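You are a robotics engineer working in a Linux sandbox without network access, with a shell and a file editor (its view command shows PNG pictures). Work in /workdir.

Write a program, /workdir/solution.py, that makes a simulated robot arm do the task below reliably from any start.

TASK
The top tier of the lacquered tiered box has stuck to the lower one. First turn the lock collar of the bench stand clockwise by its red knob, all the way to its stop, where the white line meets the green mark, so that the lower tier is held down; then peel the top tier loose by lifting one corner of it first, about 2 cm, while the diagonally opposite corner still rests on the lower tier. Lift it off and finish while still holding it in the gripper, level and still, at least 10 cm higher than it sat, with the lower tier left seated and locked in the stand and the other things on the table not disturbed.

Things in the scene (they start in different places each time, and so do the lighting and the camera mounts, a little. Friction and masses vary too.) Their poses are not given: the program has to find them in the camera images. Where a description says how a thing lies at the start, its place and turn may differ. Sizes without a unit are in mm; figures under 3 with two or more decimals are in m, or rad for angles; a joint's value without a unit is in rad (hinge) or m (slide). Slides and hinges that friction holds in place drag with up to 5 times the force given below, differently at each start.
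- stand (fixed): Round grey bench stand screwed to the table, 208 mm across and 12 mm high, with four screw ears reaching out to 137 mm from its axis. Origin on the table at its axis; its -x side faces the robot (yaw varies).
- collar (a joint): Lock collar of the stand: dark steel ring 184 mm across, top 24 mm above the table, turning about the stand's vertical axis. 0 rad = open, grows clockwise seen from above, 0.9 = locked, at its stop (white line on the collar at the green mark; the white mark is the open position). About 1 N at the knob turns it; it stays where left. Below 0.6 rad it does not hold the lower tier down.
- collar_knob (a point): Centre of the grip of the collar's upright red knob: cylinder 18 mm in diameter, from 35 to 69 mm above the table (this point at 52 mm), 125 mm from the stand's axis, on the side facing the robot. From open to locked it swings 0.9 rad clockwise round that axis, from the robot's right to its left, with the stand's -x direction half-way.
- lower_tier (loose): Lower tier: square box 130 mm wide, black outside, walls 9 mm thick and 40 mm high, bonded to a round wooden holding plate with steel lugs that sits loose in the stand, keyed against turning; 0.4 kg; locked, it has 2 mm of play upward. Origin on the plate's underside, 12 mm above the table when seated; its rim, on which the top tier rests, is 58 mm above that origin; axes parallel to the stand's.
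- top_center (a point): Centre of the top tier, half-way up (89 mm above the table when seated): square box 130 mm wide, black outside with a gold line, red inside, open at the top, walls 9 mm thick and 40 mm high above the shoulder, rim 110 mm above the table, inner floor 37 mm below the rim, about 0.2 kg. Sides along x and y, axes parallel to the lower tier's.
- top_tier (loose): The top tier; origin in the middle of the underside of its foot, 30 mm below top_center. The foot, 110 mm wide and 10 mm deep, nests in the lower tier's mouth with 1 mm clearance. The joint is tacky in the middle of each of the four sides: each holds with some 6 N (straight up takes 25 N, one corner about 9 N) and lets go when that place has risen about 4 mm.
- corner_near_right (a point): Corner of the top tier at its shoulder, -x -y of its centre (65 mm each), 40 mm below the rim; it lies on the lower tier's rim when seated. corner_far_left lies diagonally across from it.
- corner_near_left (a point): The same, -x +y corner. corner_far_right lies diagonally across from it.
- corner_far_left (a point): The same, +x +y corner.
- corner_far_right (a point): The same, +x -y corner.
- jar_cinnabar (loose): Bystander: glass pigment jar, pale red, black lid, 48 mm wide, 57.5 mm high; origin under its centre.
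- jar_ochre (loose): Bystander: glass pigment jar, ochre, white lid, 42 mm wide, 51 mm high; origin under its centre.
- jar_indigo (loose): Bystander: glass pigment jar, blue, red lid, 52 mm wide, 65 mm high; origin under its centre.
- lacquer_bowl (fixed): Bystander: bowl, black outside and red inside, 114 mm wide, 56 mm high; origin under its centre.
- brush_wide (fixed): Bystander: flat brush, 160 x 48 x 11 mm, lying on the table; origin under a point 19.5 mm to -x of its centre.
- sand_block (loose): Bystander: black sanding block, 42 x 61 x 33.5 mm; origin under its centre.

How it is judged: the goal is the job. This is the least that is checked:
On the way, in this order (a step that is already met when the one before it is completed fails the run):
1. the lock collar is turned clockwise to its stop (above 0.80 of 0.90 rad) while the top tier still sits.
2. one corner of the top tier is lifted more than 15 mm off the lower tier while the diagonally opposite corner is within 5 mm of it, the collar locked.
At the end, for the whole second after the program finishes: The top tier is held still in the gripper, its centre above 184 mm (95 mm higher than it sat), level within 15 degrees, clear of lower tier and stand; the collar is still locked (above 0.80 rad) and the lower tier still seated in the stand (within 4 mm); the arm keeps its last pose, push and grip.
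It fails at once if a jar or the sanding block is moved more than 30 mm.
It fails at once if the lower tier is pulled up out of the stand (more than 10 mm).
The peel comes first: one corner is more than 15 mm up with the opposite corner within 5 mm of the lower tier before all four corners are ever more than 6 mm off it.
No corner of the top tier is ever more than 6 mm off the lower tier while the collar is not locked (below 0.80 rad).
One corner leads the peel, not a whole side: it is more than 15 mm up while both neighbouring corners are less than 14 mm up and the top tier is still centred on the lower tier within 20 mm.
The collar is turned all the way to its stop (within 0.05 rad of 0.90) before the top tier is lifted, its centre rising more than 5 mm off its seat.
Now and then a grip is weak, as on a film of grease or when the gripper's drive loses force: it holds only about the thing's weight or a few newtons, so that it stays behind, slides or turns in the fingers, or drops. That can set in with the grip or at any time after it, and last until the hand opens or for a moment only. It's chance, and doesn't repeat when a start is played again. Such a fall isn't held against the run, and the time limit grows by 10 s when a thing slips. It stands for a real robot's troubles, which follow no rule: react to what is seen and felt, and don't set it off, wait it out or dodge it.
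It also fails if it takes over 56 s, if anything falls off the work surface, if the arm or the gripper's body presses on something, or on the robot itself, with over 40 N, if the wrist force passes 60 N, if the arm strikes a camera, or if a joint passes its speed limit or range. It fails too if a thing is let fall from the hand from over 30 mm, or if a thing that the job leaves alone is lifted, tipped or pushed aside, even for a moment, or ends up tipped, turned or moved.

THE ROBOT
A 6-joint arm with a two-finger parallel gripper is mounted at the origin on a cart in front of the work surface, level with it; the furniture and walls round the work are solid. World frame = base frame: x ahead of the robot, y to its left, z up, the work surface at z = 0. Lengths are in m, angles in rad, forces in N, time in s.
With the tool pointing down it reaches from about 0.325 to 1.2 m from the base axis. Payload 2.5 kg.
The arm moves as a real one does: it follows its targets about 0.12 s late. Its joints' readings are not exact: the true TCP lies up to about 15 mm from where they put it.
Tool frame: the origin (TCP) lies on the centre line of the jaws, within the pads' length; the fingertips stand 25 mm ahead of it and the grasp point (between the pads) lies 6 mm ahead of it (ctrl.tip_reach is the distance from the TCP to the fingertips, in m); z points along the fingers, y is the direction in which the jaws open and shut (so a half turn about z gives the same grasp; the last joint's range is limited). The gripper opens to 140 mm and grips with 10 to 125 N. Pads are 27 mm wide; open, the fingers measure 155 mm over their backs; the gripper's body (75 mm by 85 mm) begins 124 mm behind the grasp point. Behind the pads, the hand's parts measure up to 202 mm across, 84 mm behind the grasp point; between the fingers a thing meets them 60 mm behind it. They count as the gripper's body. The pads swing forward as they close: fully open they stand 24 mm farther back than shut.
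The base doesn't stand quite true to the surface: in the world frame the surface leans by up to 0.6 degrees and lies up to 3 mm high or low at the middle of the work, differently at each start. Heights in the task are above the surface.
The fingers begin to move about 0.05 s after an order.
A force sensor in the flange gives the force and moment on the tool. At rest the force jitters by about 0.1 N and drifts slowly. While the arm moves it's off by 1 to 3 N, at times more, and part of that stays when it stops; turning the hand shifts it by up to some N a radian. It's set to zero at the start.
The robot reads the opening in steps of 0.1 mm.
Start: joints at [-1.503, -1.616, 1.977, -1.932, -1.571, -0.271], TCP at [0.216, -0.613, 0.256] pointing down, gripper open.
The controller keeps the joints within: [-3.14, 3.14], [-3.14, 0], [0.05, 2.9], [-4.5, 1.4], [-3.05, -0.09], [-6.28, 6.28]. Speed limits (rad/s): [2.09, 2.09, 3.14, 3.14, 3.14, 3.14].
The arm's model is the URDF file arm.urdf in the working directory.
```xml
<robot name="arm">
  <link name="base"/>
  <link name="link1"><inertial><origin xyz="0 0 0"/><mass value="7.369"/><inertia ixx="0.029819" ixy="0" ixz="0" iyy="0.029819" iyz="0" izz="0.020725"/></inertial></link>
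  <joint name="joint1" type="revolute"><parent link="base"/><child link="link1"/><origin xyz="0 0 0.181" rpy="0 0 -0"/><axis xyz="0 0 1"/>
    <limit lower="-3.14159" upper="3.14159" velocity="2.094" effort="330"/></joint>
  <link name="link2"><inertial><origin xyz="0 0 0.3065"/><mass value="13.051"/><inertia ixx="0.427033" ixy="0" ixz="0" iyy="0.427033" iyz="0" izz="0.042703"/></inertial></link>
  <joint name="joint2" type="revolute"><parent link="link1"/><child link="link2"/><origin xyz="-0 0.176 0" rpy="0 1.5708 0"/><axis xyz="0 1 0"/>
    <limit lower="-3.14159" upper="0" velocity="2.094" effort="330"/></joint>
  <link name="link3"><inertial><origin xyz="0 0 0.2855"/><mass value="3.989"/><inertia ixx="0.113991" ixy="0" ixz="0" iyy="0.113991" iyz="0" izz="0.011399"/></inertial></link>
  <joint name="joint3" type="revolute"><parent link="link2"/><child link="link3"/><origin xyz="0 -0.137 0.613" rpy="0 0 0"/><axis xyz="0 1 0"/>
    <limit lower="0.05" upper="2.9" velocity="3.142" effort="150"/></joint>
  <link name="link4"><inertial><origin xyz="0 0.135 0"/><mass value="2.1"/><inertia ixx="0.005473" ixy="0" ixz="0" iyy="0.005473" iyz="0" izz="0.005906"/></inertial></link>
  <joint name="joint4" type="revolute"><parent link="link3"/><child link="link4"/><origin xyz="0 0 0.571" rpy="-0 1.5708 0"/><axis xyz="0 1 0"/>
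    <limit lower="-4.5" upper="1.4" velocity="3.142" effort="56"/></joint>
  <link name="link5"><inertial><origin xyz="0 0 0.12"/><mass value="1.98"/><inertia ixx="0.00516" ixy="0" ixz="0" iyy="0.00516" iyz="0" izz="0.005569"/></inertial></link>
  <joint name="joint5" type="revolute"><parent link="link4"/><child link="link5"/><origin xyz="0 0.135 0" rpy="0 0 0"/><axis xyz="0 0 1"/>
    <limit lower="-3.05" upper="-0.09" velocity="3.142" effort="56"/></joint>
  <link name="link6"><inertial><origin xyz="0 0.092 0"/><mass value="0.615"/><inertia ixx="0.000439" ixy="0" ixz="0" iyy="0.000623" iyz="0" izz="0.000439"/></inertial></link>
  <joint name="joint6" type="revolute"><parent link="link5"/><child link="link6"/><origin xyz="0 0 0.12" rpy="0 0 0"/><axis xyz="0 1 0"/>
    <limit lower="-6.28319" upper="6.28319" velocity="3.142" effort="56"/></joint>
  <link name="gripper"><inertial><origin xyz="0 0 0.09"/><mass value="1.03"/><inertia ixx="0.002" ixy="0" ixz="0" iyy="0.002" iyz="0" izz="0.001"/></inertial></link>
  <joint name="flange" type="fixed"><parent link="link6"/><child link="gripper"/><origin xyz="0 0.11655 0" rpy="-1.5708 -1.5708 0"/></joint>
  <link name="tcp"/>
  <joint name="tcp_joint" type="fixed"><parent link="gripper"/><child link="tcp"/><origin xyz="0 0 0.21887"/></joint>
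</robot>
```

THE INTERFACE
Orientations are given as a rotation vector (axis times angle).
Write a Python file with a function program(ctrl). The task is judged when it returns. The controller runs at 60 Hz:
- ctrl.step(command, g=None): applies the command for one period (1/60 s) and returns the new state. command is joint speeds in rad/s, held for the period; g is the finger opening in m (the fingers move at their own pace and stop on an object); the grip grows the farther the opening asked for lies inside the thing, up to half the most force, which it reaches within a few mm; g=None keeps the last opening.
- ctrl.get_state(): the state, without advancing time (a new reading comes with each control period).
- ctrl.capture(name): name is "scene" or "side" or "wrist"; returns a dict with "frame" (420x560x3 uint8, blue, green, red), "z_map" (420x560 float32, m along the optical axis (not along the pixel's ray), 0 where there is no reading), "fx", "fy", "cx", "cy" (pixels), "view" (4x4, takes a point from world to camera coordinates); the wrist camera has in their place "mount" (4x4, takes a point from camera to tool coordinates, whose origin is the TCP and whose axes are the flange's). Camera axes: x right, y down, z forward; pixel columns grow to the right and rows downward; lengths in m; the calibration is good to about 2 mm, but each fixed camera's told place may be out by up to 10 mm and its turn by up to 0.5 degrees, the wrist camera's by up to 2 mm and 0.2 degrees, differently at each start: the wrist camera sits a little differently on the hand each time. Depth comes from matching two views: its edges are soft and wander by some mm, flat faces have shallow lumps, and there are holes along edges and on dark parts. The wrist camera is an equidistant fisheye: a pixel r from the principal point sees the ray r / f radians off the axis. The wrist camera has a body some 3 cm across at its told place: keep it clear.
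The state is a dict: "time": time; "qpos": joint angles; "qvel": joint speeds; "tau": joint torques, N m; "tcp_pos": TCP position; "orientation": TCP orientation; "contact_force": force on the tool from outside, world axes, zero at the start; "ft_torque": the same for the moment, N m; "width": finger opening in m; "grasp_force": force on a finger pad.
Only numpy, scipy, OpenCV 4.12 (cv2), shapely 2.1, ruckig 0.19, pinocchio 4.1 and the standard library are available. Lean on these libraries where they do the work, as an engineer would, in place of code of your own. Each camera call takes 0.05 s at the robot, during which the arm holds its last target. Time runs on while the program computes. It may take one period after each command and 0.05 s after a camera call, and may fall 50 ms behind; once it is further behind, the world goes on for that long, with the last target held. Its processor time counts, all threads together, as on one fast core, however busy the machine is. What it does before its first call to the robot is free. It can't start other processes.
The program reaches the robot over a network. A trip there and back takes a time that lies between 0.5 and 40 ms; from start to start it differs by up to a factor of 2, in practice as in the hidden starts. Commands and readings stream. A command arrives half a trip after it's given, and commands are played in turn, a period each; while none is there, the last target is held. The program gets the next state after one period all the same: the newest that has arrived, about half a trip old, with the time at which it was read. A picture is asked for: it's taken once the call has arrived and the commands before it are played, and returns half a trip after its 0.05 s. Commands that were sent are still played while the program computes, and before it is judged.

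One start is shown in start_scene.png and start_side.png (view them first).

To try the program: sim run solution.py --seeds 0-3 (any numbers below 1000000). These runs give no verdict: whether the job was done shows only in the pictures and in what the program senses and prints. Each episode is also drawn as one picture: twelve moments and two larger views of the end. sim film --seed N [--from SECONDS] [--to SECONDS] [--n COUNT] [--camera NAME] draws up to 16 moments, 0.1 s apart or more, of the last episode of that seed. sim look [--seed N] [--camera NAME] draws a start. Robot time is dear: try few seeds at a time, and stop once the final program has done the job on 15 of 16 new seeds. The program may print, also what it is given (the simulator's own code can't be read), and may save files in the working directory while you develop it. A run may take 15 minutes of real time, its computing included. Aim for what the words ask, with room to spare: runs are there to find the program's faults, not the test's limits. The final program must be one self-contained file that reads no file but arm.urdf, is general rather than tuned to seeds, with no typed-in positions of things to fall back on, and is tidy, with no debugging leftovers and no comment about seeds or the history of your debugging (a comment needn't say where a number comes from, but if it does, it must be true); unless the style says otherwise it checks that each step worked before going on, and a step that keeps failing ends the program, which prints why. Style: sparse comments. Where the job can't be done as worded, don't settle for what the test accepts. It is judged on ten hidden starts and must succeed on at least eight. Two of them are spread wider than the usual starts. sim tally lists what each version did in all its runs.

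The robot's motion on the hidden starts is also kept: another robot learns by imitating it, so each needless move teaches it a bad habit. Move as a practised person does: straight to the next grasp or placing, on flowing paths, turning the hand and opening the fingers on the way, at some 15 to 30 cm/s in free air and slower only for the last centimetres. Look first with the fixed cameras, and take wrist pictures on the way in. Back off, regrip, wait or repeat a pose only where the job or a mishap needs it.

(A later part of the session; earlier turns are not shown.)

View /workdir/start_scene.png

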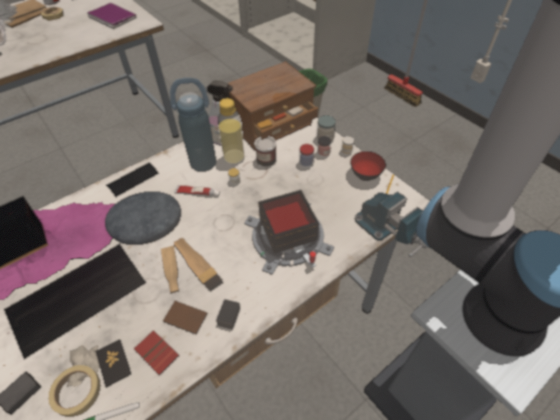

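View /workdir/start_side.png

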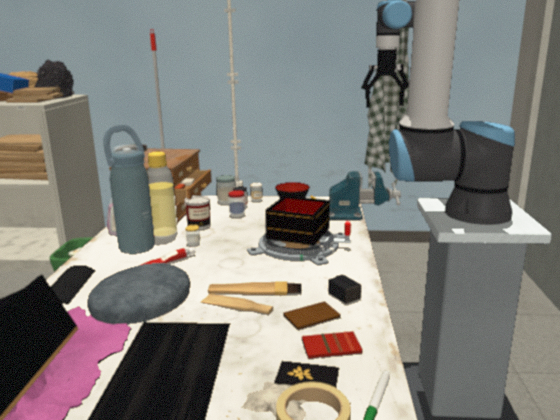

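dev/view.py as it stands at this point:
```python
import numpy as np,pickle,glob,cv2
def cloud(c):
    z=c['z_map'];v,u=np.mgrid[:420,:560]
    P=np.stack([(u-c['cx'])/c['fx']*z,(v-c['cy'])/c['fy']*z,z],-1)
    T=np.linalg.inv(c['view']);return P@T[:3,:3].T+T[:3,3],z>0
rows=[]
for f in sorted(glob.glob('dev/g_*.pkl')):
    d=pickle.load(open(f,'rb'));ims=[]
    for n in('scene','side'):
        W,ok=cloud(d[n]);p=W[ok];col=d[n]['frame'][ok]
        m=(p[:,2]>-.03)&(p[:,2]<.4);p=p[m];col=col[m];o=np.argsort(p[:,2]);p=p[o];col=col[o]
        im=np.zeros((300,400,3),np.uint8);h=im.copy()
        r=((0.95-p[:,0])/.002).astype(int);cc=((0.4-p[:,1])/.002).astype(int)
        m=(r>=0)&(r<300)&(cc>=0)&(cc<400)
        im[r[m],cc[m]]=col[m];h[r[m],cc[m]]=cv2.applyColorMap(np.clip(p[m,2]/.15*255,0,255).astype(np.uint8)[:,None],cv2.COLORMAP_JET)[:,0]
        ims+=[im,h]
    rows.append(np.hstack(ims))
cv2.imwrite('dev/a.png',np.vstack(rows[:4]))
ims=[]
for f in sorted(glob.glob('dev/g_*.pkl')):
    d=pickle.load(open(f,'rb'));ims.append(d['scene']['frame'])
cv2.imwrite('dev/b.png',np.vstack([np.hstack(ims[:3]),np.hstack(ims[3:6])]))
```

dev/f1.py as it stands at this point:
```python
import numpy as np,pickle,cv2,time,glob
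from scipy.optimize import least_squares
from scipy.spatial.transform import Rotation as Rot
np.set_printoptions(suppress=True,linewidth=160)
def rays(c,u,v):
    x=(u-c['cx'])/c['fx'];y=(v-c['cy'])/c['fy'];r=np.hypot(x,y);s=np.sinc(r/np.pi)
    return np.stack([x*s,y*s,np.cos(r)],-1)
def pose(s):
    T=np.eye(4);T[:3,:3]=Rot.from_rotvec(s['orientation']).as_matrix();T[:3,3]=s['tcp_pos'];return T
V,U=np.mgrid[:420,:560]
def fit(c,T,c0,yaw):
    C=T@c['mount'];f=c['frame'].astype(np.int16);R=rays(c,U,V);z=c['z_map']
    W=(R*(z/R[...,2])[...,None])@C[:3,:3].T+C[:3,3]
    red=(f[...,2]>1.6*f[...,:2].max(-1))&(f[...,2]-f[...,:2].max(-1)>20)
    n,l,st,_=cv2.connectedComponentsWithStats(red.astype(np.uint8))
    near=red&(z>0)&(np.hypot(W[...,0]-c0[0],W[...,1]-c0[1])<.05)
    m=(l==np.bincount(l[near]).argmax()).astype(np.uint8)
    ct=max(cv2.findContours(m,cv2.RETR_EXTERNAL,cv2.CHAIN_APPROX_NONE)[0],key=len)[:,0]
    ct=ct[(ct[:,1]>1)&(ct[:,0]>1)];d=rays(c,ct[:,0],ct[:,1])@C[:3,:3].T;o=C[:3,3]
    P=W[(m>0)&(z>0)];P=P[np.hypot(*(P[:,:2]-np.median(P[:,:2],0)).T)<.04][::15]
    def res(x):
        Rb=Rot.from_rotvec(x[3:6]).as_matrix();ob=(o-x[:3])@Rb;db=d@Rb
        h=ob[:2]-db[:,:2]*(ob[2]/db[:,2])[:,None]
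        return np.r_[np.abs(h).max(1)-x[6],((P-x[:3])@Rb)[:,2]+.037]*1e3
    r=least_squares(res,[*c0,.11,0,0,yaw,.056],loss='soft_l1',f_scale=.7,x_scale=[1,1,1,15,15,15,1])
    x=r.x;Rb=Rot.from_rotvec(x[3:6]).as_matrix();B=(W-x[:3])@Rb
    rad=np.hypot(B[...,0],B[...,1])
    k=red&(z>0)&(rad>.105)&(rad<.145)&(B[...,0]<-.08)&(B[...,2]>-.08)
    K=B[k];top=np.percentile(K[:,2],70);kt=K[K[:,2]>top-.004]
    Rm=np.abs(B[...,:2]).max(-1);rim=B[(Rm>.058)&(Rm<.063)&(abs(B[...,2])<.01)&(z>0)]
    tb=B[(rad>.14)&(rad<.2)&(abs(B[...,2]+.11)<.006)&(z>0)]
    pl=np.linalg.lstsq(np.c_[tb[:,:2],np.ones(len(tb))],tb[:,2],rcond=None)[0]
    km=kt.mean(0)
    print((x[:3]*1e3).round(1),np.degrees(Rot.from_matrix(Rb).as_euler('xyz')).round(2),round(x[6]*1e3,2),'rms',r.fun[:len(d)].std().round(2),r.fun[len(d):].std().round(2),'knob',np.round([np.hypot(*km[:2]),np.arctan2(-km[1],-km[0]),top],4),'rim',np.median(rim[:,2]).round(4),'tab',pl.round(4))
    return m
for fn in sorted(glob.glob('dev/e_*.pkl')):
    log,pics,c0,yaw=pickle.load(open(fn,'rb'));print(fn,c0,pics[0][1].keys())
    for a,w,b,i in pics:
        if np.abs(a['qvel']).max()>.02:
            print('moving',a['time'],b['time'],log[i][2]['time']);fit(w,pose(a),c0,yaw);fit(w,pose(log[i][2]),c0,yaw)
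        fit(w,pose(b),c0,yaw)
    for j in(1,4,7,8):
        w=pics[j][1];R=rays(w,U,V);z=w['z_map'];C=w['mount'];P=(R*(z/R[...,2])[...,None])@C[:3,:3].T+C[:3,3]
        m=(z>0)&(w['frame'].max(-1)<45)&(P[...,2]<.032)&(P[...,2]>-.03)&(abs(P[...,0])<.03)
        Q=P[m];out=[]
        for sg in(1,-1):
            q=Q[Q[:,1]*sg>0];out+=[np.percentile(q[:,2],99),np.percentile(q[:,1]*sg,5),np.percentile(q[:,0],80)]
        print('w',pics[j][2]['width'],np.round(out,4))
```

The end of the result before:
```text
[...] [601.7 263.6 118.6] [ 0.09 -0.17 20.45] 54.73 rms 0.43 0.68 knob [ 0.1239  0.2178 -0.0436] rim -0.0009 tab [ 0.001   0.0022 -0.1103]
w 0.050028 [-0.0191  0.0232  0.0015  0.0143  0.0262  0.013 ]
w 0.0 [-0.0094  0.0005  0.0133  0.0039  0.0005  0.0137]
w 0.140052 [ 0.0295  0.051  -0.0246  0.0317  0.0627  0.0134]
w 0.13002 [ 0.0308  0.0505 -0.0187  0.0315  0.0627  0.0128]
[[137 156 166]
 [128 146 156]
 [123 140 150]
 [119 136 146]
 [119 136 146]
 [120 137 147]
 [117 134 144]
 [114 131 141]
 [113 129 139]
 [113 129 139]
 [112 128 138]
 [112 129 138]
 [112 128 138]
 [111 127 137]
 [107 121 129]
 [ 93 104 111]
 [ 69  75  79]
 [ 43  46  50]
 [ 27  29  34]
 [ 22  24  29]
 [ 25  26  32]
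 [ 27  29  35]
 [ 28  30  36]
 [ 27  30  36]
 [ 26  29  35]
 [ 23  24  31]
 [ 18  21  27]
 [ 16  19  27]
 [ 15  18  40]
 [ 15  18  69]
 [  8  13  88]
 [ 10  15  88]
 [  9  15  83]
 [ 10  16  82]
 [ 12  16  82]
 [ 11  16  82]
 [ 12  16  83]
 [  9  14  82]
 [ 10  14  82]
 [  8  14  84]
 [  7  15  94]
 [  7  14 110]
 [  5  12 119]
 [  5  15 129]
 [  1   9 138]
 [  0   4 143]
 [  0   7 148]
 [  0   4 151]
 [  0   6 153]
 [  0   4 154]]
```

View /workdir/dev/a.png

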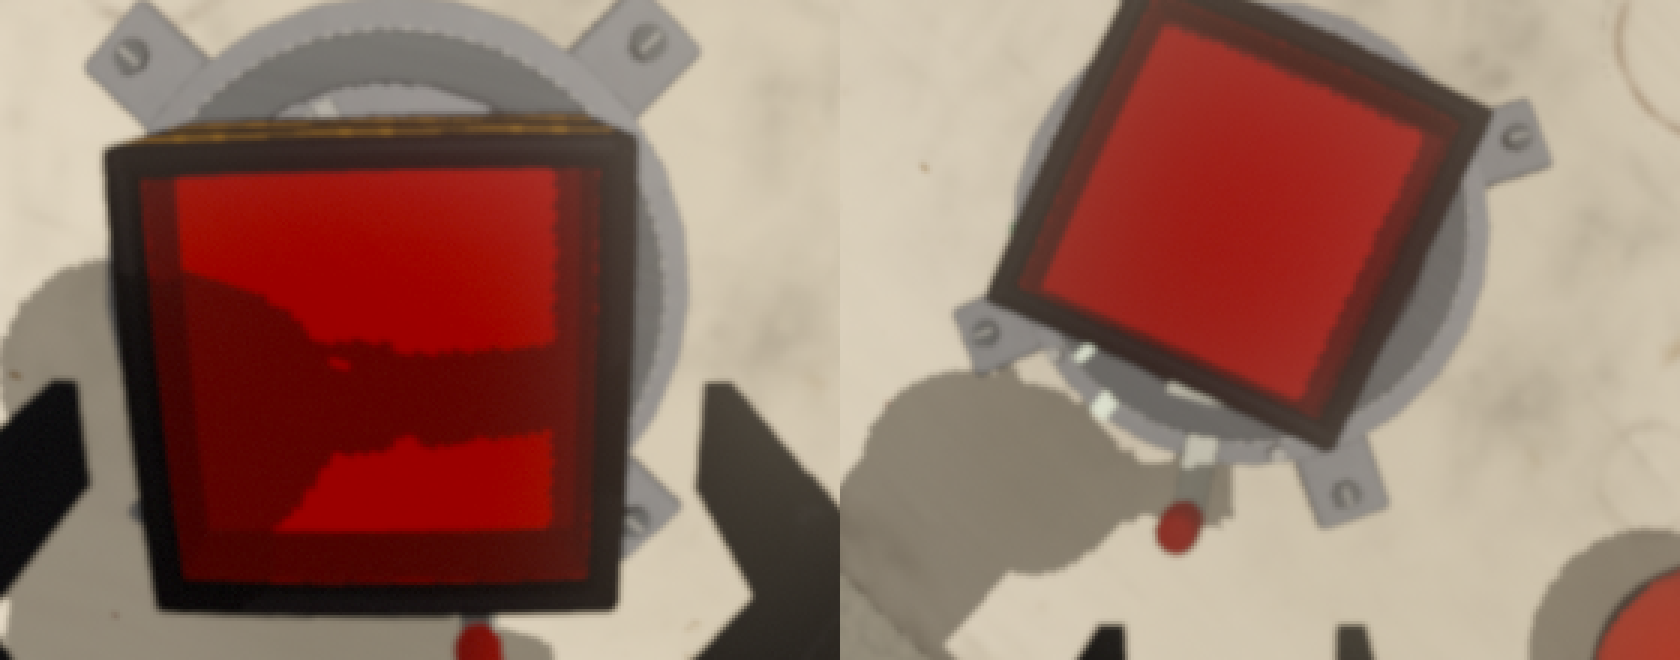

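```bash
cd /workdir; cat > solution.py <<'E'
"""Lock the bench stand, peel the top tier loose by one corner and lift it off.

A tier's frame lies in the middle of its rim, z up, x away from the robot.
`seat` is that frame for the top tier as it sits on the lower one.
"""
import cv2
import numpy as np
import pinocchio as pin
from scipy.interpolate import BSpline
from scipy.ndimage import map_coordinates
from scipy.optimize import least_squares

cv2.setNumThreads(1)

DT = 1 / 60
CAPTURE_TIME = 0.05
ATTEMPTS = 5
X, Y, Z = np.eye(3)
DOWN = np.diag([1.0, -1.0, -1.0])

RIM_HEIGHT = 0.110
HALF_WIDTH = 0.065
HALF_MOUTH = 0.055
FLOOR_DEPTH = 0.037
WALL_HEIGHT = 0.040
# Shoulder corners: the one that leads the peel, its two neighbours, the pivot.
CORNERS = np.array([[x * HALF_WIDTH, y * HALF_WIDTH, -WALL_HEIGHT]
                    for x, y in ((-1, -1), (-1, 1), (1, -1), (1, 1))])

KNOB_RADIUS = 0.125
KNOB_WIDTH = 0.018
KNOB_TOP = 0.069
KNOB_TCP_HEIGHT = 0.064
LOCKED_BEARING = -0.45

OPEN = 0.140
OPEN_TIP_REACH = 0.001
KNOB_OPEN = 0.052
KNOB_GRIP = 0.0165
TIER_GRIP = 0.120
GRASP_DEPTH = 0.027
FIRM_GRIP = 25.0

PEEL_RISE = 0.021
LIFT = 0.120


class Failure(Exception):
    pass


def moved(offset):
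    return pin.SE3(np.eye(3), np.asarray(offset, float))


def turned(rotvec, about=np.zeros(3)):
    rotation = pin.exp3(np.asarray(rotvec, float))
    return pin.SE3(rotation, about - rotation @ about)


def apply(pose, points):
    return points @ pose.rotation.T + pose.translation


def angle(rotation):
    return np.linalg.norm(pin.log3(rotation))


def tilt(pose):
    return np.arccos(np.clip(pose.rotation[2, 2], -1, 1))


def ease(u):
    u = np.clip(u, 0, 1)
    return u * u * (3 - 2 * u)


def squared_to(pose, heading):
    """The quarter turn of a square's frame whose x axis is nearest to the heading."""
    turns = [pose * turned(Z * k * np.pi / 2) for k in range(4)]
    return max(turns, key=lambda p: p.rotation[:, 0] @ heading)


def bearing(seat, point):
    """Angle of a point round the stand's axis, counter-clockwise from its -x side."""
    p = seat.actInv(point)
    return np.arctan2(-p[1], -p[0])


def knob_grasp(seat, knob_bearing):
    local = np.array([-KNOB_RADIUS, 0, KNOB_TCP_HEIGHT - RIM_HEIGHT])
    return seat * turned(Z * knob_bearing) * pin.SE3(DOWN, local)


def tier_grasp(tier):
    return tier * pin.SE3(DOWN, -GRASP_DEPTH * Z)


class Picture:
    """A colour and depth picture whose pixels can be turned into world points."""

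    def __init__(self, shot, camera):
        self.shot, self.camera = shot, camera
        self.depth = shot["z_map"]
        blue, green, red = cv2.split(shot["frame"])
        other = cv2.max(blue, green)
        self.red = ((cv2.subtract(red, other) > 16)
                    & (red > cv2.convertScaleAbs(other, alpha=1.55)))

    def rays(self, v, u):
        x = (u - self.shot["cx"]) / self.shot["fx"]
        y = (v - self.shot["cy"]) / self.shot["fy"]
        if "mount" not in self.shot:
            return np.column_stack([x, y, np.ones_like(x)])
        r = np.hypot(x, y)
        scale = np.sinc(r / np.pi) / np.cos(r)
        return np.column_stack([x * scale, y * scale, np.ones_like(x)])

    def points(self, v, u):
        z = self.depth[v, u]
        return apply(self.camera, (self.rays(v, u) * z[:, None])[z > 0])

    def red_blobs(self, smallest, largest=np.inf):
        """Pixel rows and columns of each red patch, biggest first."""
        _, labels, stats, _ = cv2.connectedComponentsWithStats(self.red.view(np.uint8))
        for k in 1 + np.argsort(-stats[1:, 4]):
            left, top, width, height, area = stats[k]
            if smallest <= area <= largest:
                v, u = np.nonzero(labels[top:top + height, left:left + width] == k)
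                yield v + top, u + left


def find_knob(picture, seat):
    """World position of the red knob's top, or None."""
    best, best_miss = None, 0.020
    for v, u in picture.red_blobs(8, 2500):
        p = apply(seat.inverse(), picture.points(v, u))
        p = p[np.abs(p[:, 2] + RIM_HEIGHT - KNOB_TOP + 0.010) < 0.030]
        if len(p) < 6:
            continue
        top = p[p[:, 2] > np.percentile(p[:, 2], 70) - 0.004].mean(axis=0)
        spread = np.median(np.linalg.norm(p[:, :2] - top[:2], axis=1))
        miss = abs(np.hypot(*top[:2]) - KNOB_RADIUS)
        if spread < 0.75 * KNOB_WIDTH and miss < best_miss:
            best, best_miss = seat.act(top), miss
    return best


def survey(shot):
    """Rough seat frame and knob position from a fixed camera, or None."""
    picture = Picture(shot, pin.SE3(np.linalg.inv(shot["view"])))
    cloud = picture.points(*np.nonzero(picture.depth))
    cloud = cloud[np.abs(cloud[:, 2] - 0.05) < 0.10]
    for v, u in picture.red_blobs(150):
        inside = picture.points(v, u)
        if len(inside) < 50:
            continue
        middle = np.median(inside, axis=0)
        if not 0.05 < middle[2] < 0.13:
            continue
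        distance = np.hypot(cloud[:, 0] - middle[0], cloud[:, 1] - middle[1])
        table = cloud[(distance > 0.14) & (distance < 0.25) & (np.abs(cloud[:, 2]) < 0.025), 2]
        if len(table) < 50:
            continue
        rim_z = np.median(table) + RIM_HEIGHT
        rim = cloud[(distance < 0.13) & (np.abs(cloud[:, 2] - rim_z) < 0.013), :2]
        if len(rim) < 50:
            continue
        centre, size, degrees = cv2.minAreaRect(rim.astype(np.float32))
        if min(size) < 0.11 or max(size) > 0.18:
            continue
        seat = moved([*centre, rim_z]) * turned(Z * np.radians(degrees))
        knob = find_knob(picture, seat)
        if knob is not None:
            return squared_to(seat, seat.translation - knob), knob
    return None


def fit_tier(picture, v, u, heading):
    """Fit a tier to a red patch: its outline is the mouth, its middle the floor."""
    mask = np.zeros(picture.red.shape, np.uint8)
    mask[v, u] = 1
    outline = max(cv2.findContours(mask, cv2.RETR_EXTERNAL, cv2.CHAIN_APPROX_NONE)[0], key=len)
    edge_u, edge_v = outline[::3, 0].T
    whole = (np.minimum(edge_u, edge_v) > 1) & (edge_u < mask.shape[1] - 2) & (edge_v < mask.shape[0] - 2)
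    central = np.hypot(v - v.mean(), u - u.mean()) < 0.3 * np.sqrt(len(v))
    stride = max(1, central.sum() // 400)
    floor = picture.points(v[central][::stride], u[central][::stride])
    if len(floor) < 50 or whole.mean() < 0.6:
        return None
    eye = picture.camera.translation
    rays = picture.rays(edge_v[whole], edge_u[whole]) @ picture.camera.rotation.T

    def mouth(pose):
        origin, d = pose.actInv(eye), rays @ pose.rotation
        return origin[:2] - d[:, :2] * (origin[2] / d[:, 2:])

    def errors(x):
        pose = guess * pin.exp6(x[:6])
        edge = np.abs(mouth(pose)).max(axis=1) - HALF_MOUTH - x[6]
        height = (floor - pose.translation) @ pose.rotation[:, 2] + FLOOR_DEPTH
        return np.concatenate([edge, height])

    normal = np.linalg.eigh(np.cov(floor.T))[1][:, 0]
    normal = normal * np.sign(normal[2])
    guess = pin.SE3(pin.Quaternion.FromTwoVectors(Z, normal).matrix(),
                    floor.mean(axis=0) + FLOOR_DEPTH * normal)
    centre, _, degrees = cv2.minAreaRect(mouth(guess).astype(np.float32))
    guess = guess * moved([*centre, 0]) * turned(Z * np.radians(degrees))
    fit = least_squares(errors, np.zeros(7), loss="cauchy", f_scale=0.001,
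                        x_scale=[0.01] * 3 + [0.15] * 3 + [0.01], ftol=1e-4, max_nfev=15)
    on_edge = np.mean(np.abs(fit.fun[:len(rays)]) < 0.0015)
    on_floor = np.mean(np.abs(fit.fun[len(rays):]) < 0.003)
    if on_edge < 0.6 or on_floor < 0.6 or abs(fit.x[6]) > 0.003:
        return None
    return squared_to(guess * pin.exp6(fit.x[:6]), heading)


def find_top_tier(picture, seat):
    """Pose of the top tier in a wrist picture, or None."""
    lower_rim = seat.act(-WALL_HEIGHT * Z)
    for v, u in picture.red_blobs(3000):
        tier = fit_tier(picture, v, u, seat.rotation[:, 0])
        if tier is not None and np.linalg.norm(tier.translation - lower_rim) > 0.012:
            return tier
    return None


def mount_error(shot, width):
    """How far off the jaws' centre line the wrist camera sees the open fingertips."""
    to_camera = pin.SE3(shot["mount"]).inverse()
    grey = cv2.cvtColor(shot["frame"], cv2.COLOR_BGR2GRAY).astype(np.float32)
    across = width / 2 + np.linspace(-0.007, 0.005, 61)
    x, y = np.meshgrid(np.linspace(-0.007, 0.007, 9), across)
    edges = []
    for side in (1, -1):
        p = apply(to_camera, np.stack([x, side * y, np.full_like(x, OPEN_TIP_REACH)], axis=-1))
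        off_axis = np.hypot(p[..., 0], p[..., 1])
        scale = np.arctan2(off_axis, p[..., 2]) / off_axis
        pixels = [shot["cy"] + shot["fy"] * p[..., 1] * scale, shot["cx"] + shot["fx"] * p[..., 0] * scale]
        profile = map_coordinates(grey, pixels, order=1).mean(axis=1)
        if profile[0] - profile.min() < 20:
            return 0.0
        edges.append(side * across[np.argmax(profile < (profile[0] + profile.min()) / 2)])
    return np.mean(edges)


def timing(length, speed, end_speed=0.03, braking=2.0, ramp=0.3):
    """Distance covered at each period: smooth start, cruise, slow last centimetres."""
    s = [0.0]
    while s[-1] < length:
        s.append(min(length, s[-1] + DT * min(speed, end_speed + braking * (length - s[-1]))))
    window = np.hanning(round(ramp / DT) + 2)[1:-1]
    return np.convolve(np.pad(s, len(window) - 1, mode="edge"), window / window.sum(), "valid")[1:]


def plan(start, via, goal, speed, turn=(0.0, 0.85), **profile):
    """Poses along a spline guided by the via points, turning over the given share of it."""
    points = np.array([start.translation, *via, goal.translation])
    degree = min(3, len(points) - 1)
    knots = np.pad(np.linspace(0, 1, len(points) - degree + 1), degree, mode="edge")
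    curve = BSpline(knots, points, degree)(np.linspace(0, 1, 400))
    along = np.r_[0, np.cumsum(np.linalg.norm(np.diff(curve, axis=0), axis=1))]
    rotvec = pin.log3(start.rotation.T @ goal.rotation)
    length = max(along[-1], 0.1 * np.linalg.norm(rotvec), 1e-4)
    share = timing(length, speed, **profile) / length
    positions = np.column_stack([np.interp(share * along[-1], along, c) for c in curve.T])
    turning = ease((share - turn[0]) / (turn[1] - turn[0]))
    return [pin.SE3(start.rotation @ pin.exp3(rotvec * t), p) for p, t in zip(positions, turning)]


class Arm:
    def __init__(self, ctrl, model):
        self.ctrl, self.model, self.data = ctrl, model, model.createData()
        self.tcp = model.getFrameId("tcp")
        self.state = ctrl.get_state()
        self.q = np.array(self.state["qpos"])
        self.target = self.pose
        self.opening = OPEN
        self.force = np.array(self.state["contact_force"])
        self.camera_shift = mount_error(ctrl.capture("wrist"), self.state["width"])

    @property
    def pose(self):
        return pin.SE3(pin.exp3(np.array(self.state["orientation"])), np.array(self.state["tcp_pos"]))

    def step(self, target):
        q = self.q.copy()
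        for _ in range(2):
            jacobian = pin.computeFrameJacobian(self.model, self.data, q, self.tcp, pin.LOCAL)
            now = pin.updateFramePlacement(self.model, self.data, self.tcp)
            q += np.linalg.solve(jacobian, pin.log6(now.actInv(target)).vector)
        speed = (q - self.q) / DT
        speed /= max(1.0, np.max(np.abs(speed) / (0.7 * self.model.velocityLimit)))
        self.state = self.ctrl.step(speed, self.opening)
        self.q += speed * DT
        self.target = target
        self.force = self.force + 0.5 * (self.state["contact_force"] - self.force)

    def hold(self, seconds):
        for _ in range(round(seconds / DT)):
            self.step(self.target)

    def halt(self):
        """Stop where the arm is, not where its target has run ahead to."""
        self.step(self.pose)

    def follow(self, path, stop=lambda: False):
        for pose in path:
            self.step(pose)
            if stop():
                self.halt()
                return False
        return True

    def touch_guard(self, limit):
        rest = self.force
        return lambda: np.linalg.norm(self.force - rest) > limit

    def approach(self, path, look_at, correct, open_above=None):
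        """Follow a path; `look_at` short of its end, take a picture and steer to `correct`'s goal."""
        goal = path[-1]
        far = [np.linalg.norm(p.translation - goal.translation) > look_at for p in path]
        split = max(np.flatnonzero(far), default=-1) + 1
        touched = self.touch_guard(20)
        for pose in path[:split]:
            if open_above is not None and self.pose.translation[2] > open_above:
                self.opening = OPEN
            if not self.follow([pose], touched):
                return False
        new_goal = correct(self.look())
        if new_goal is None:
            return False
        fix = pin.log6(goal.actInv(new_goal)).vector
        rest = path[split:] + [goal] * 4
        blend = ease(np.arange(1, len(rest) + 1) / (0.35 * len(rest)))
        return self.follow([p * pin.exp6(fix * b) for p, b in zip(rest, blend)], self.touch_guard(10))

    def look(self):
        """A wrist picture, placed by the hand's pose at the moment it was taken."""
        before, t0 = self.pose, self.state["time"]
        shot = self.ctrl.capture("wrist")
        self.state = self.ctrl.get_state()
        elapsed = max(self.state["time"] - t0, CAPTURE_TIME)
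        self.seen_from = pin.SE3.Interpolate(before, self.pose, 1 - CAPTURE_TIME / elapsed)
        return Picture(shot, self.seen_from * moved(-self.camera_shift * Y) * pin.SE3(shot["mount"]))

    def yielding(self, force, axis):
        """One period's give along an axis to a force pushing on the hand."""
        push = force @ axis
        return axis * np.sign(push) * min(max(abs(push) - 2.5, 0) * 0.0003, 0.008) * DT

    def close(self, opening, size):
        """Close on a thing, giving way sideways so that both pads bear alike."""
        rest, self.opening = self.force, opening
        widths = []
        while len(widths) < 60:
            self.step(moved(self.yielding(self.force - rest, self.target.rotation[:, 1])) * self.target)
            widths.append(self.state["width"])
            if len(widths) > 10 and np.ptp(widths[-5:]) < 0.0003:
                break
        return abs(widths[-1] - size) < 0.004 and self.state["grasp_force"] > 1

    def release(self, opening):
        self.opening = opening
        self.hold(0.15)


class Job:
    def __init__(self, ctrl, model):
        for camera in ("scene", "side"):
            found = survey(ctrl.capture(camera))
            if found:
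                break
        else:
            raise Failure("the fixed cameras do not show the box and its knob")
        self.seat, knob = found
        self.knob_bearing = bearing(self.seat, knob)
        self.arm = Arm(ctrl, model)
        self.tier = self.seat
        self.in_hand = None

    def above(self, pose, height):
        """The point over a pose at a height above the seated rim."""
        return self.seat.act(np.r_[self.seat.actInv(pose.translation)[:2], height])

    def sight_stand(self, picture):
        tier = find_top_tier(picture, self.seat)
        knob = None if tier is None else find_knob(picture, tier)
        if knob is None:
            print("the box and its knob are not both in view")
            return False
        self.seat = self.tier = tier
        self.knob_bearing = bearing(tier, knob)
        return True

    def locked(self):
        return self.knob_bearing < LOCKED_BEARING + 0.035

    def reach_knob(self):
        arm = self.arm
        goal = knob_grasp(self.seat, self.knob_bearing)
        start = arm.target.translation
        via = [self.above(goal, 0.15), self.above(goal, 0.04)]
        if np.linalg.norm((goal.translation - start)[:2]) > 0.3:
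            # Bow out from the base, level, so as to pass over what stands on the way.
            middle = (start + goal.translation)[:2] / 2
            via.insert(0, np.r_[middle * max(1, 0.45 / np.linalg.norm(middle)), start[2]])
        else:
            via.insert(0, self.above(arm.target, 0.12))
        arm.opening = KNOB_OPEN

        def correct(picture):
            return knob_grasp(self.seat, self.knob_bearing) if self.sight_stand(picture) else None

        return arm.approach(plan(arm.target, via, goal, 0.30, ramp=0.45), 0.14, correct)

    def turn_collar(self):
        """Carry the knob round its arc until the stop is felt."""
        arm = self.arm
        axis, centre = self.seat.rotation[:, 2], self.seat.translation
        start, rest, give = arm.target, arm.force, np.zeros(3)
        to_stop = (self.knob_bearing - LOCKED_BEARING) * KNOB_RADIUS
        arc, speed, drag = 0.0, 0.0, [0.0]
        while arc < to_stop + 0.012:
            speed = min(speed + 0.5 * DT, 0.12, 0.012 + 4 * max(to_stop - 0.002 - arc, 0))
            arc += speed * DT
            arm.step(turned(-axis * arc / KNOB_RADIUS, centre) * start * moved(give))
            force = arm.pose.rotation.T @ (arm.force - rest)
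            give += arm.yielding(force, X)
            drag.append(force[1])
            if force[1] > np.median(drag) + (6 if arc > to_stop - 0.006 else 20):
                arm.halt()
                return
        print("the collar's stop was not felt")

    def reach_tier_from_knob(self):
        arm = self.arm
        goal = tier_grasp(self.seat)
        via = [self.above(arm.target, 0.02), self.above(arm.target, 0.075),
               self.above(goal, 0.075), self.above(goal, 0.03)]

        def correct(picture):
            return tier_grasp(self.tier) if self.sight_stand(picture) and self.locked() else None

        path = plan(arm.target, via, goal, 0.22, turn=(0.2, 0.7), braking=1.5)
        return arm.approach(path, GRASP_DEPTH + 0.04, correct, self.seat.translation[2] - 0.025)

    def lock_collar(self):
        """Lock the stand; returns whether the open hand has also arrived round the top tier."""
        arm = self.arm
        for _ in range(ATTEMPTS):
            if self.reach_knob() and arm.close(KNOB_GRIP, KNOB_WIDTH):
                self.turn_collar()
                arm.release(KNOB_OPEN)
                arrived = self.reach_tier_from_knob()
                if self.locked():
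                    return arrived
                print("the collar is not at its stop")
            else:
                print("the knob was not caught")
                arm.release(KNOB_OPEN)
        raise Failure("the collar could not be locked")

    def reach_tier_again(self):
        """Find where the top tier has come to rest and bring the open hand round it."""
        arm = self.arm
        last = None
        for _ in range(8):
            tier = find_top_tier(arm.look(), self.seat)
            if tier is not None and last is not None and np.abs(apply(tier, CORNERS) - apply(last, CORNERS)).max() < 0.002:
                break
            if tier is None:
                view = pin.SE3(self.seat.rotation @ DOWN, self.seat.act(0.16 * Z))
                arm.follow(plan(arm.target, [self.above(arm.target, 0.12)], view, 0.2), arm.touch_guard(20))
            last = tier
            arm.hold(0.1)
        else:
            raise Failure("the top tier cannot be found at rest")
        if tilt(tier) > 0.5:
            raise Failure("the top tier lies too steeply to be gripped")
        self.tier, goal = tier, tier_grasp(tier)
        offset = goal.actInv(arm.target)
        if abs(offset.translation[1]) < 0.004 and angle(offset.rotation) < 0.15 and offset.translation[2] > -GRASP_DEPTH:
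            return arm.follow(plan(arm.target, [], goal, 0.08), arm.touch_guard(10))

        def correct(picture):
            seen = find_top_tier(picture, self.seat)
            return tier_grasp(tier if seen is None else seen)

        rise = arm.target.translation.copy()
        rise[2] = max(rise[2], tier.translation[2] + 0.06)
        via = [rise, tier.act(0.06 * Z), tier.act(0.03 * Z)]
        path = plan(arm.target, via, goal, 0.2, turn=(0.2, 0.6), braking=1.5)
        return arm.approach(path, GRASP_DEPTH + 0.035, correct)

    def sight_held_tier(self):
        """Measure the tier's pose in the hand; returns whether it is between the pads."""
        tier = find_top_tier(self.arm.look(), self.seat)
        if tier is None:
            return False
        self.tier, self.in_hand = tier, self.arm.seen_from.actInv(tier)
        return not self.hand_empty()

    def hand_empty(self):
        return self.arm.state["width"] < 2 * HALF_WIDTH - 0.006

    def grip_failing(self):
        return self.hand_empty() or self.arm.state["grasp_force"] < FIRM_GRIP / 2

    def grip_tier(self):
        return (self.arm.close(TIER_GRIP, 2 * HALF_WIDTH) and self.arm.state["grasp_force"] > FIRM_GRIP
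                and self.sight_held_tier())

    def peel(self):
        """Tip the tier about its far corner until the near one is up."""
        arm = self.arm
        if np.linalg.norm(self.seat.actInv(self.tier.translation)) < 0.005:
            self.seat = self.tier
        lead, pivot = apply(self.seat, CORNERS[[0, 3]])
        up = self.seat.rotation[:, 2]
        rotvec = np.cross(lead - pivot, up) * PEEL_RISE / np.sum((lead - pivot) ** 2)
        path = [turned(rotvec * u, pivot) * arm.target for u in ease(np.linspace(0, 1, 66))]
        strained = arm.touch_guard(40)
        if not arm.follow(path + path[-1:] * 5, lambda: strained() or self.grip_failing()):
            return False
        if not self.sight_held_tier():
            return False
        rise = apply(self.seat.actInv(self.tier), CORNERS)[:, 2] + WALL_HEIGHT
        print("corner heights after the peel, mm:", np.round(1000 * rise, 1))
        return rise[0] > 0.018 and rise[1:3].max() < 0.013 and rise[3] < 0.003

    def lift(self):
        """Raise the tier, levelling it once its foot is out, and check that it kept its place in the hand."""
        arm = self.arm
        gripped = self.in_hand
        start = arm.target * gripped
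        goal = pin.SE3(self.seat.rotation, np.r_[start.translation[:2], self.seat.translation[2] + LIFT])
        path = plan(start, [], goal, 0.16, turn=(0.12, 0.7), end_speed=0.08, braking=3, ramp=0.6)
        strained = arm.touch_guard(40)
        hand_path = [p * gripped.inverse() for p in path + path[-1:] * 15]
        if not arm.follow(hand_path, lambda: strained() or self.grip_failing()):
            return False
        if not self.sight_held_tier():
            return False
        slip = np.linalg.norm(apply(self.in_hand, CORNERS) - apply(gripped, CORNERS), axis=1).max()
        height = self.tier.translation[2] - self.seat.translation[2]
        print(f"lifted {1000 * height:.0f} mm, tilt {np.degrees(tilt(self.tier)):.1f} deg, slip {1000 * slip:.1f} mm")
        return slip < 0.003 and height > 0.105 and tilt(self.tier) < 0.1 and not self.grip_failing()

    def let_go(self, rest):
        """Lower the tier to where it last rested, if it is still in the hand, and open."""
        arm = self.arm
        if not self.hand_empty():
            self.sight_held_tier()
        if not self.hand_empty():
            start, to_hand = arm.target * self.in_hand, self.in_hand.inverse()
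            path = plan(start, [], rest, 0.16, turn=(0, 0.6), end_speed=0.015, braking=2.5)
            unloaded = arm.force[2]
            arm.follow([p * to_hand for p in path + path[-1:] * 6],
                       lambda: self.hand_empty() or arm.force[2] - unloaded > 12)
        arm.release(OPEN)

    def run(self):
        arrived = self.lock_collar()
        peeled = False
        for _ in range(ATTEMPTS):
            if not (arrived or self.reach_tier_again()):
                print("the hand did not get round the top tier")
                continue
            arrived = False
            if not self.grip_tier():
                print("no firm grip on the top tier")
                self.arm.release(OPEN)
                continue
            rest = self.tier
            peeled = peeled or self.peel()
            if peeled and self.lift():
                return
            print("the top tier slipped during the", "lift" if peeled else "peel")
            self.let_go(rest)
        raise Failure("the top tier could not be " + ("lifted off" if peeled else "peeled loose"))


def program(ctrl):
    model = pin.buildModelFromUrdf("arm.urdf")
    try:
        Job(ctrl, model).run()
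        print("done")
    except Failure as why:
        print("stopped:", why)
E
cat > dev/t.py <<'E'
import sys,glob,pickle,time;sys.path.insert(0,'.')
from solution import *
np.set_printoptions(suppress=True,precision=4,linewidth=160)
for f in sorted(glob.glob('dev/g_*.pkl')):
    d=pickle.load(open(f,'rb'))
    for n in('scene','side'):
        t=time.process_time();r=survey(d[n]);t=time.process_time()-t
        print(n,r and (r[0].translation,pin.log3(r[0].rotation)[2].round(3),bearing(*r).round(3)),round(t,3))
    print('mount',mount_error(d['wrist'],d['state']['width']))
for fn in sorted(glob.glob('dev/e_*.pkl')):
    log,pics,c0,yaw=pickle.load(open(fn,'rb'));seat=moved([*c0,.11])*turned(Z*yaw)
    print([mount_error(pics[i][1],.14) for i in(5,6,7)])
    for a,w,b,i in pics:
        t=time.process_time();p=Picture(w,pin.SE3(pin.exp3(a['orientation']),a['tcp_pos'])*pin.SE3(w['mount']))
        T=find_top_tier(p,seat);k=find_knob(p,T) if T is not None else None
        print(T is not None and(T.translation,pin.rpy.matrixToRpy(T.rotation),k is not None and bearing(T,k).round(3)),round(time.process_time()-t,3))
E
python dev/t.py
```

```text
scene (array([0.5026, 0.2931, 0.1144]), np.float64(-0.386), np.float64(0.195)) 0.381
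side (array([0.5078, 0.2866, 0.1019]), np.float64(-0.392), np.float64(0.105)) 0.194
mount 0.00010000000000000286
scene (array([0.5199, 0.2732, 0.0999]), np.float64(-0.343), np.float64(0.261)) 0.145
side (array([0.5309, 0.2689, 0.1011]), np.float64(-0.316), np.float64(0.234)) 0.129
mount 0.0001999999999999988
scene (array([0.4933, 0.2625, 0.1095]), np.float64(0.072), np.float64(0.31)) 0.146
side (array([0.4865, 0.2584, 0.1175]), np.float64(0.092), np.float64(0.257)) 0.145
mount -0.00020000000000000573
scene (array([0.5905, 0.1725, 0.116 ]), np.float64(-0.318), np.float64(0.145)) 0.146
side (array([0.5983, 0.1637, 0.1051]), np.float64(-0.285), np.float64(0.058)) 0.133
mount -0.00010000000000000286
scene (array([0.6382, 0.2312, 0.1117]), np.float64(-0.122), np.float64(0.189)) 0.173
side (array([0.6345, 0.2246, 0.1064]), np.float64(-0.142), np.float64(0.223)) 0.159
mount 0.0002999999999999947
scene (array([0.6004, 0.2589, 0.1035]), np.float64(0.378), np.float64(0.175)) 0.161
side (array([0.5959, 0.2515, 0.1101]), np.float64(0.326), np.float64(0.233)) 0.155
mount -0.001800000000000003
[np.float64(-0.00010000000000000286), np.float64(-0.00030000000000000165), 0.0]
(array([0.5114, 0.293 , 0.1255]), array([ 0.0119, -0.0061, -0.39  ]), np.float64(0.188)) 0.049
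(array([0.5109, 0.2994, 0.1248]), array([ 0.0179, -0.002 , -0.3904]), np.float64(0.203)) 0.048
(array([0.5107, 0.2991, 0.1243]), array([ 0.0159, -0.0052, -0.3912]), np.float64(0.201)) 0.036
(array([0.5105, 0.2985, 0.1238]), array([ 0.0224, -0.0061, -0.3889]), np.float64(0.201)) 0.012
(array([0.5108, 0.299 , 0.1244]), array([ 0.0182, -0.0028, -0.3906]), np.float64(0.201)) 0.009
(array([0.5126, 0.2988, 0.1239]), array([ 0.0164, -0.0067, -0.3907]), np.float64(0.198)) 0.01
(array([0.5146, 0.2986, 0.1234]), array([ 0.0215, -0.0065, -0.3908]), np.float64(0.198)) 0.009
(array([0.5148, 0.2984, 0.1232]), array([ 0.018 , -0.0047, -0.3902]), np.float64(0.202)) 0.013
(array([0.5148, 0.2985, 0.1231]), array([ 0.0161, -0.0034, -0.3891]), np.float64(0.201)) 0.009
[np.float64(-0.001800000000000003), np.float64(-0.001800000000000003), np.float64(-0.001800000000000003)]
(array([0.5995, 0.2553, 0.1193]), array([-0.0036, -0.0003,  0.3444]), np.float64(0.222)) 0.026
(array([0.5983, 0.2602, 0.1195]), array([ 0.0016, -0.0069,  0.3516]), np.float64(0.224)) 0.011
(array([0.5981, 0.2601, 0.1192]), array([ 0.0053, -0.0045,  0.3547]), np.float64(0.221)) 0.011
(array([0.5982, 0.2598, 0.1191]), array([-0.0018, -0.0052,  0.3566]), np.float64(0.218)) 0.008
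(array([0.5984, 0.2601, 0.1194]), array([-0.0006, -0.0016,  0.3563]), np.float64(0.223)) 0.009
(array([0.5997, 0.2619, 0.119 ]), array([ 0.0015, -0.0016,  0.3566]), np.float64(0.22)) 0.012
(array([0.6013, 0.2637, 0.1186]), array([0.004 , 0.0003, 0.3567]), np.float64(0.219)) 0.008
(array([0.6016, 0.2636, 0.1187]), array([ 0.0006, -0.0025,  0.3566]), np.float64(0.218)) 0.012
(array([0.6016, 0.2636, 0.1187]), array([-0.0007, -0.0052,  0.3573]), np.float64(0.216)) 0.01
```

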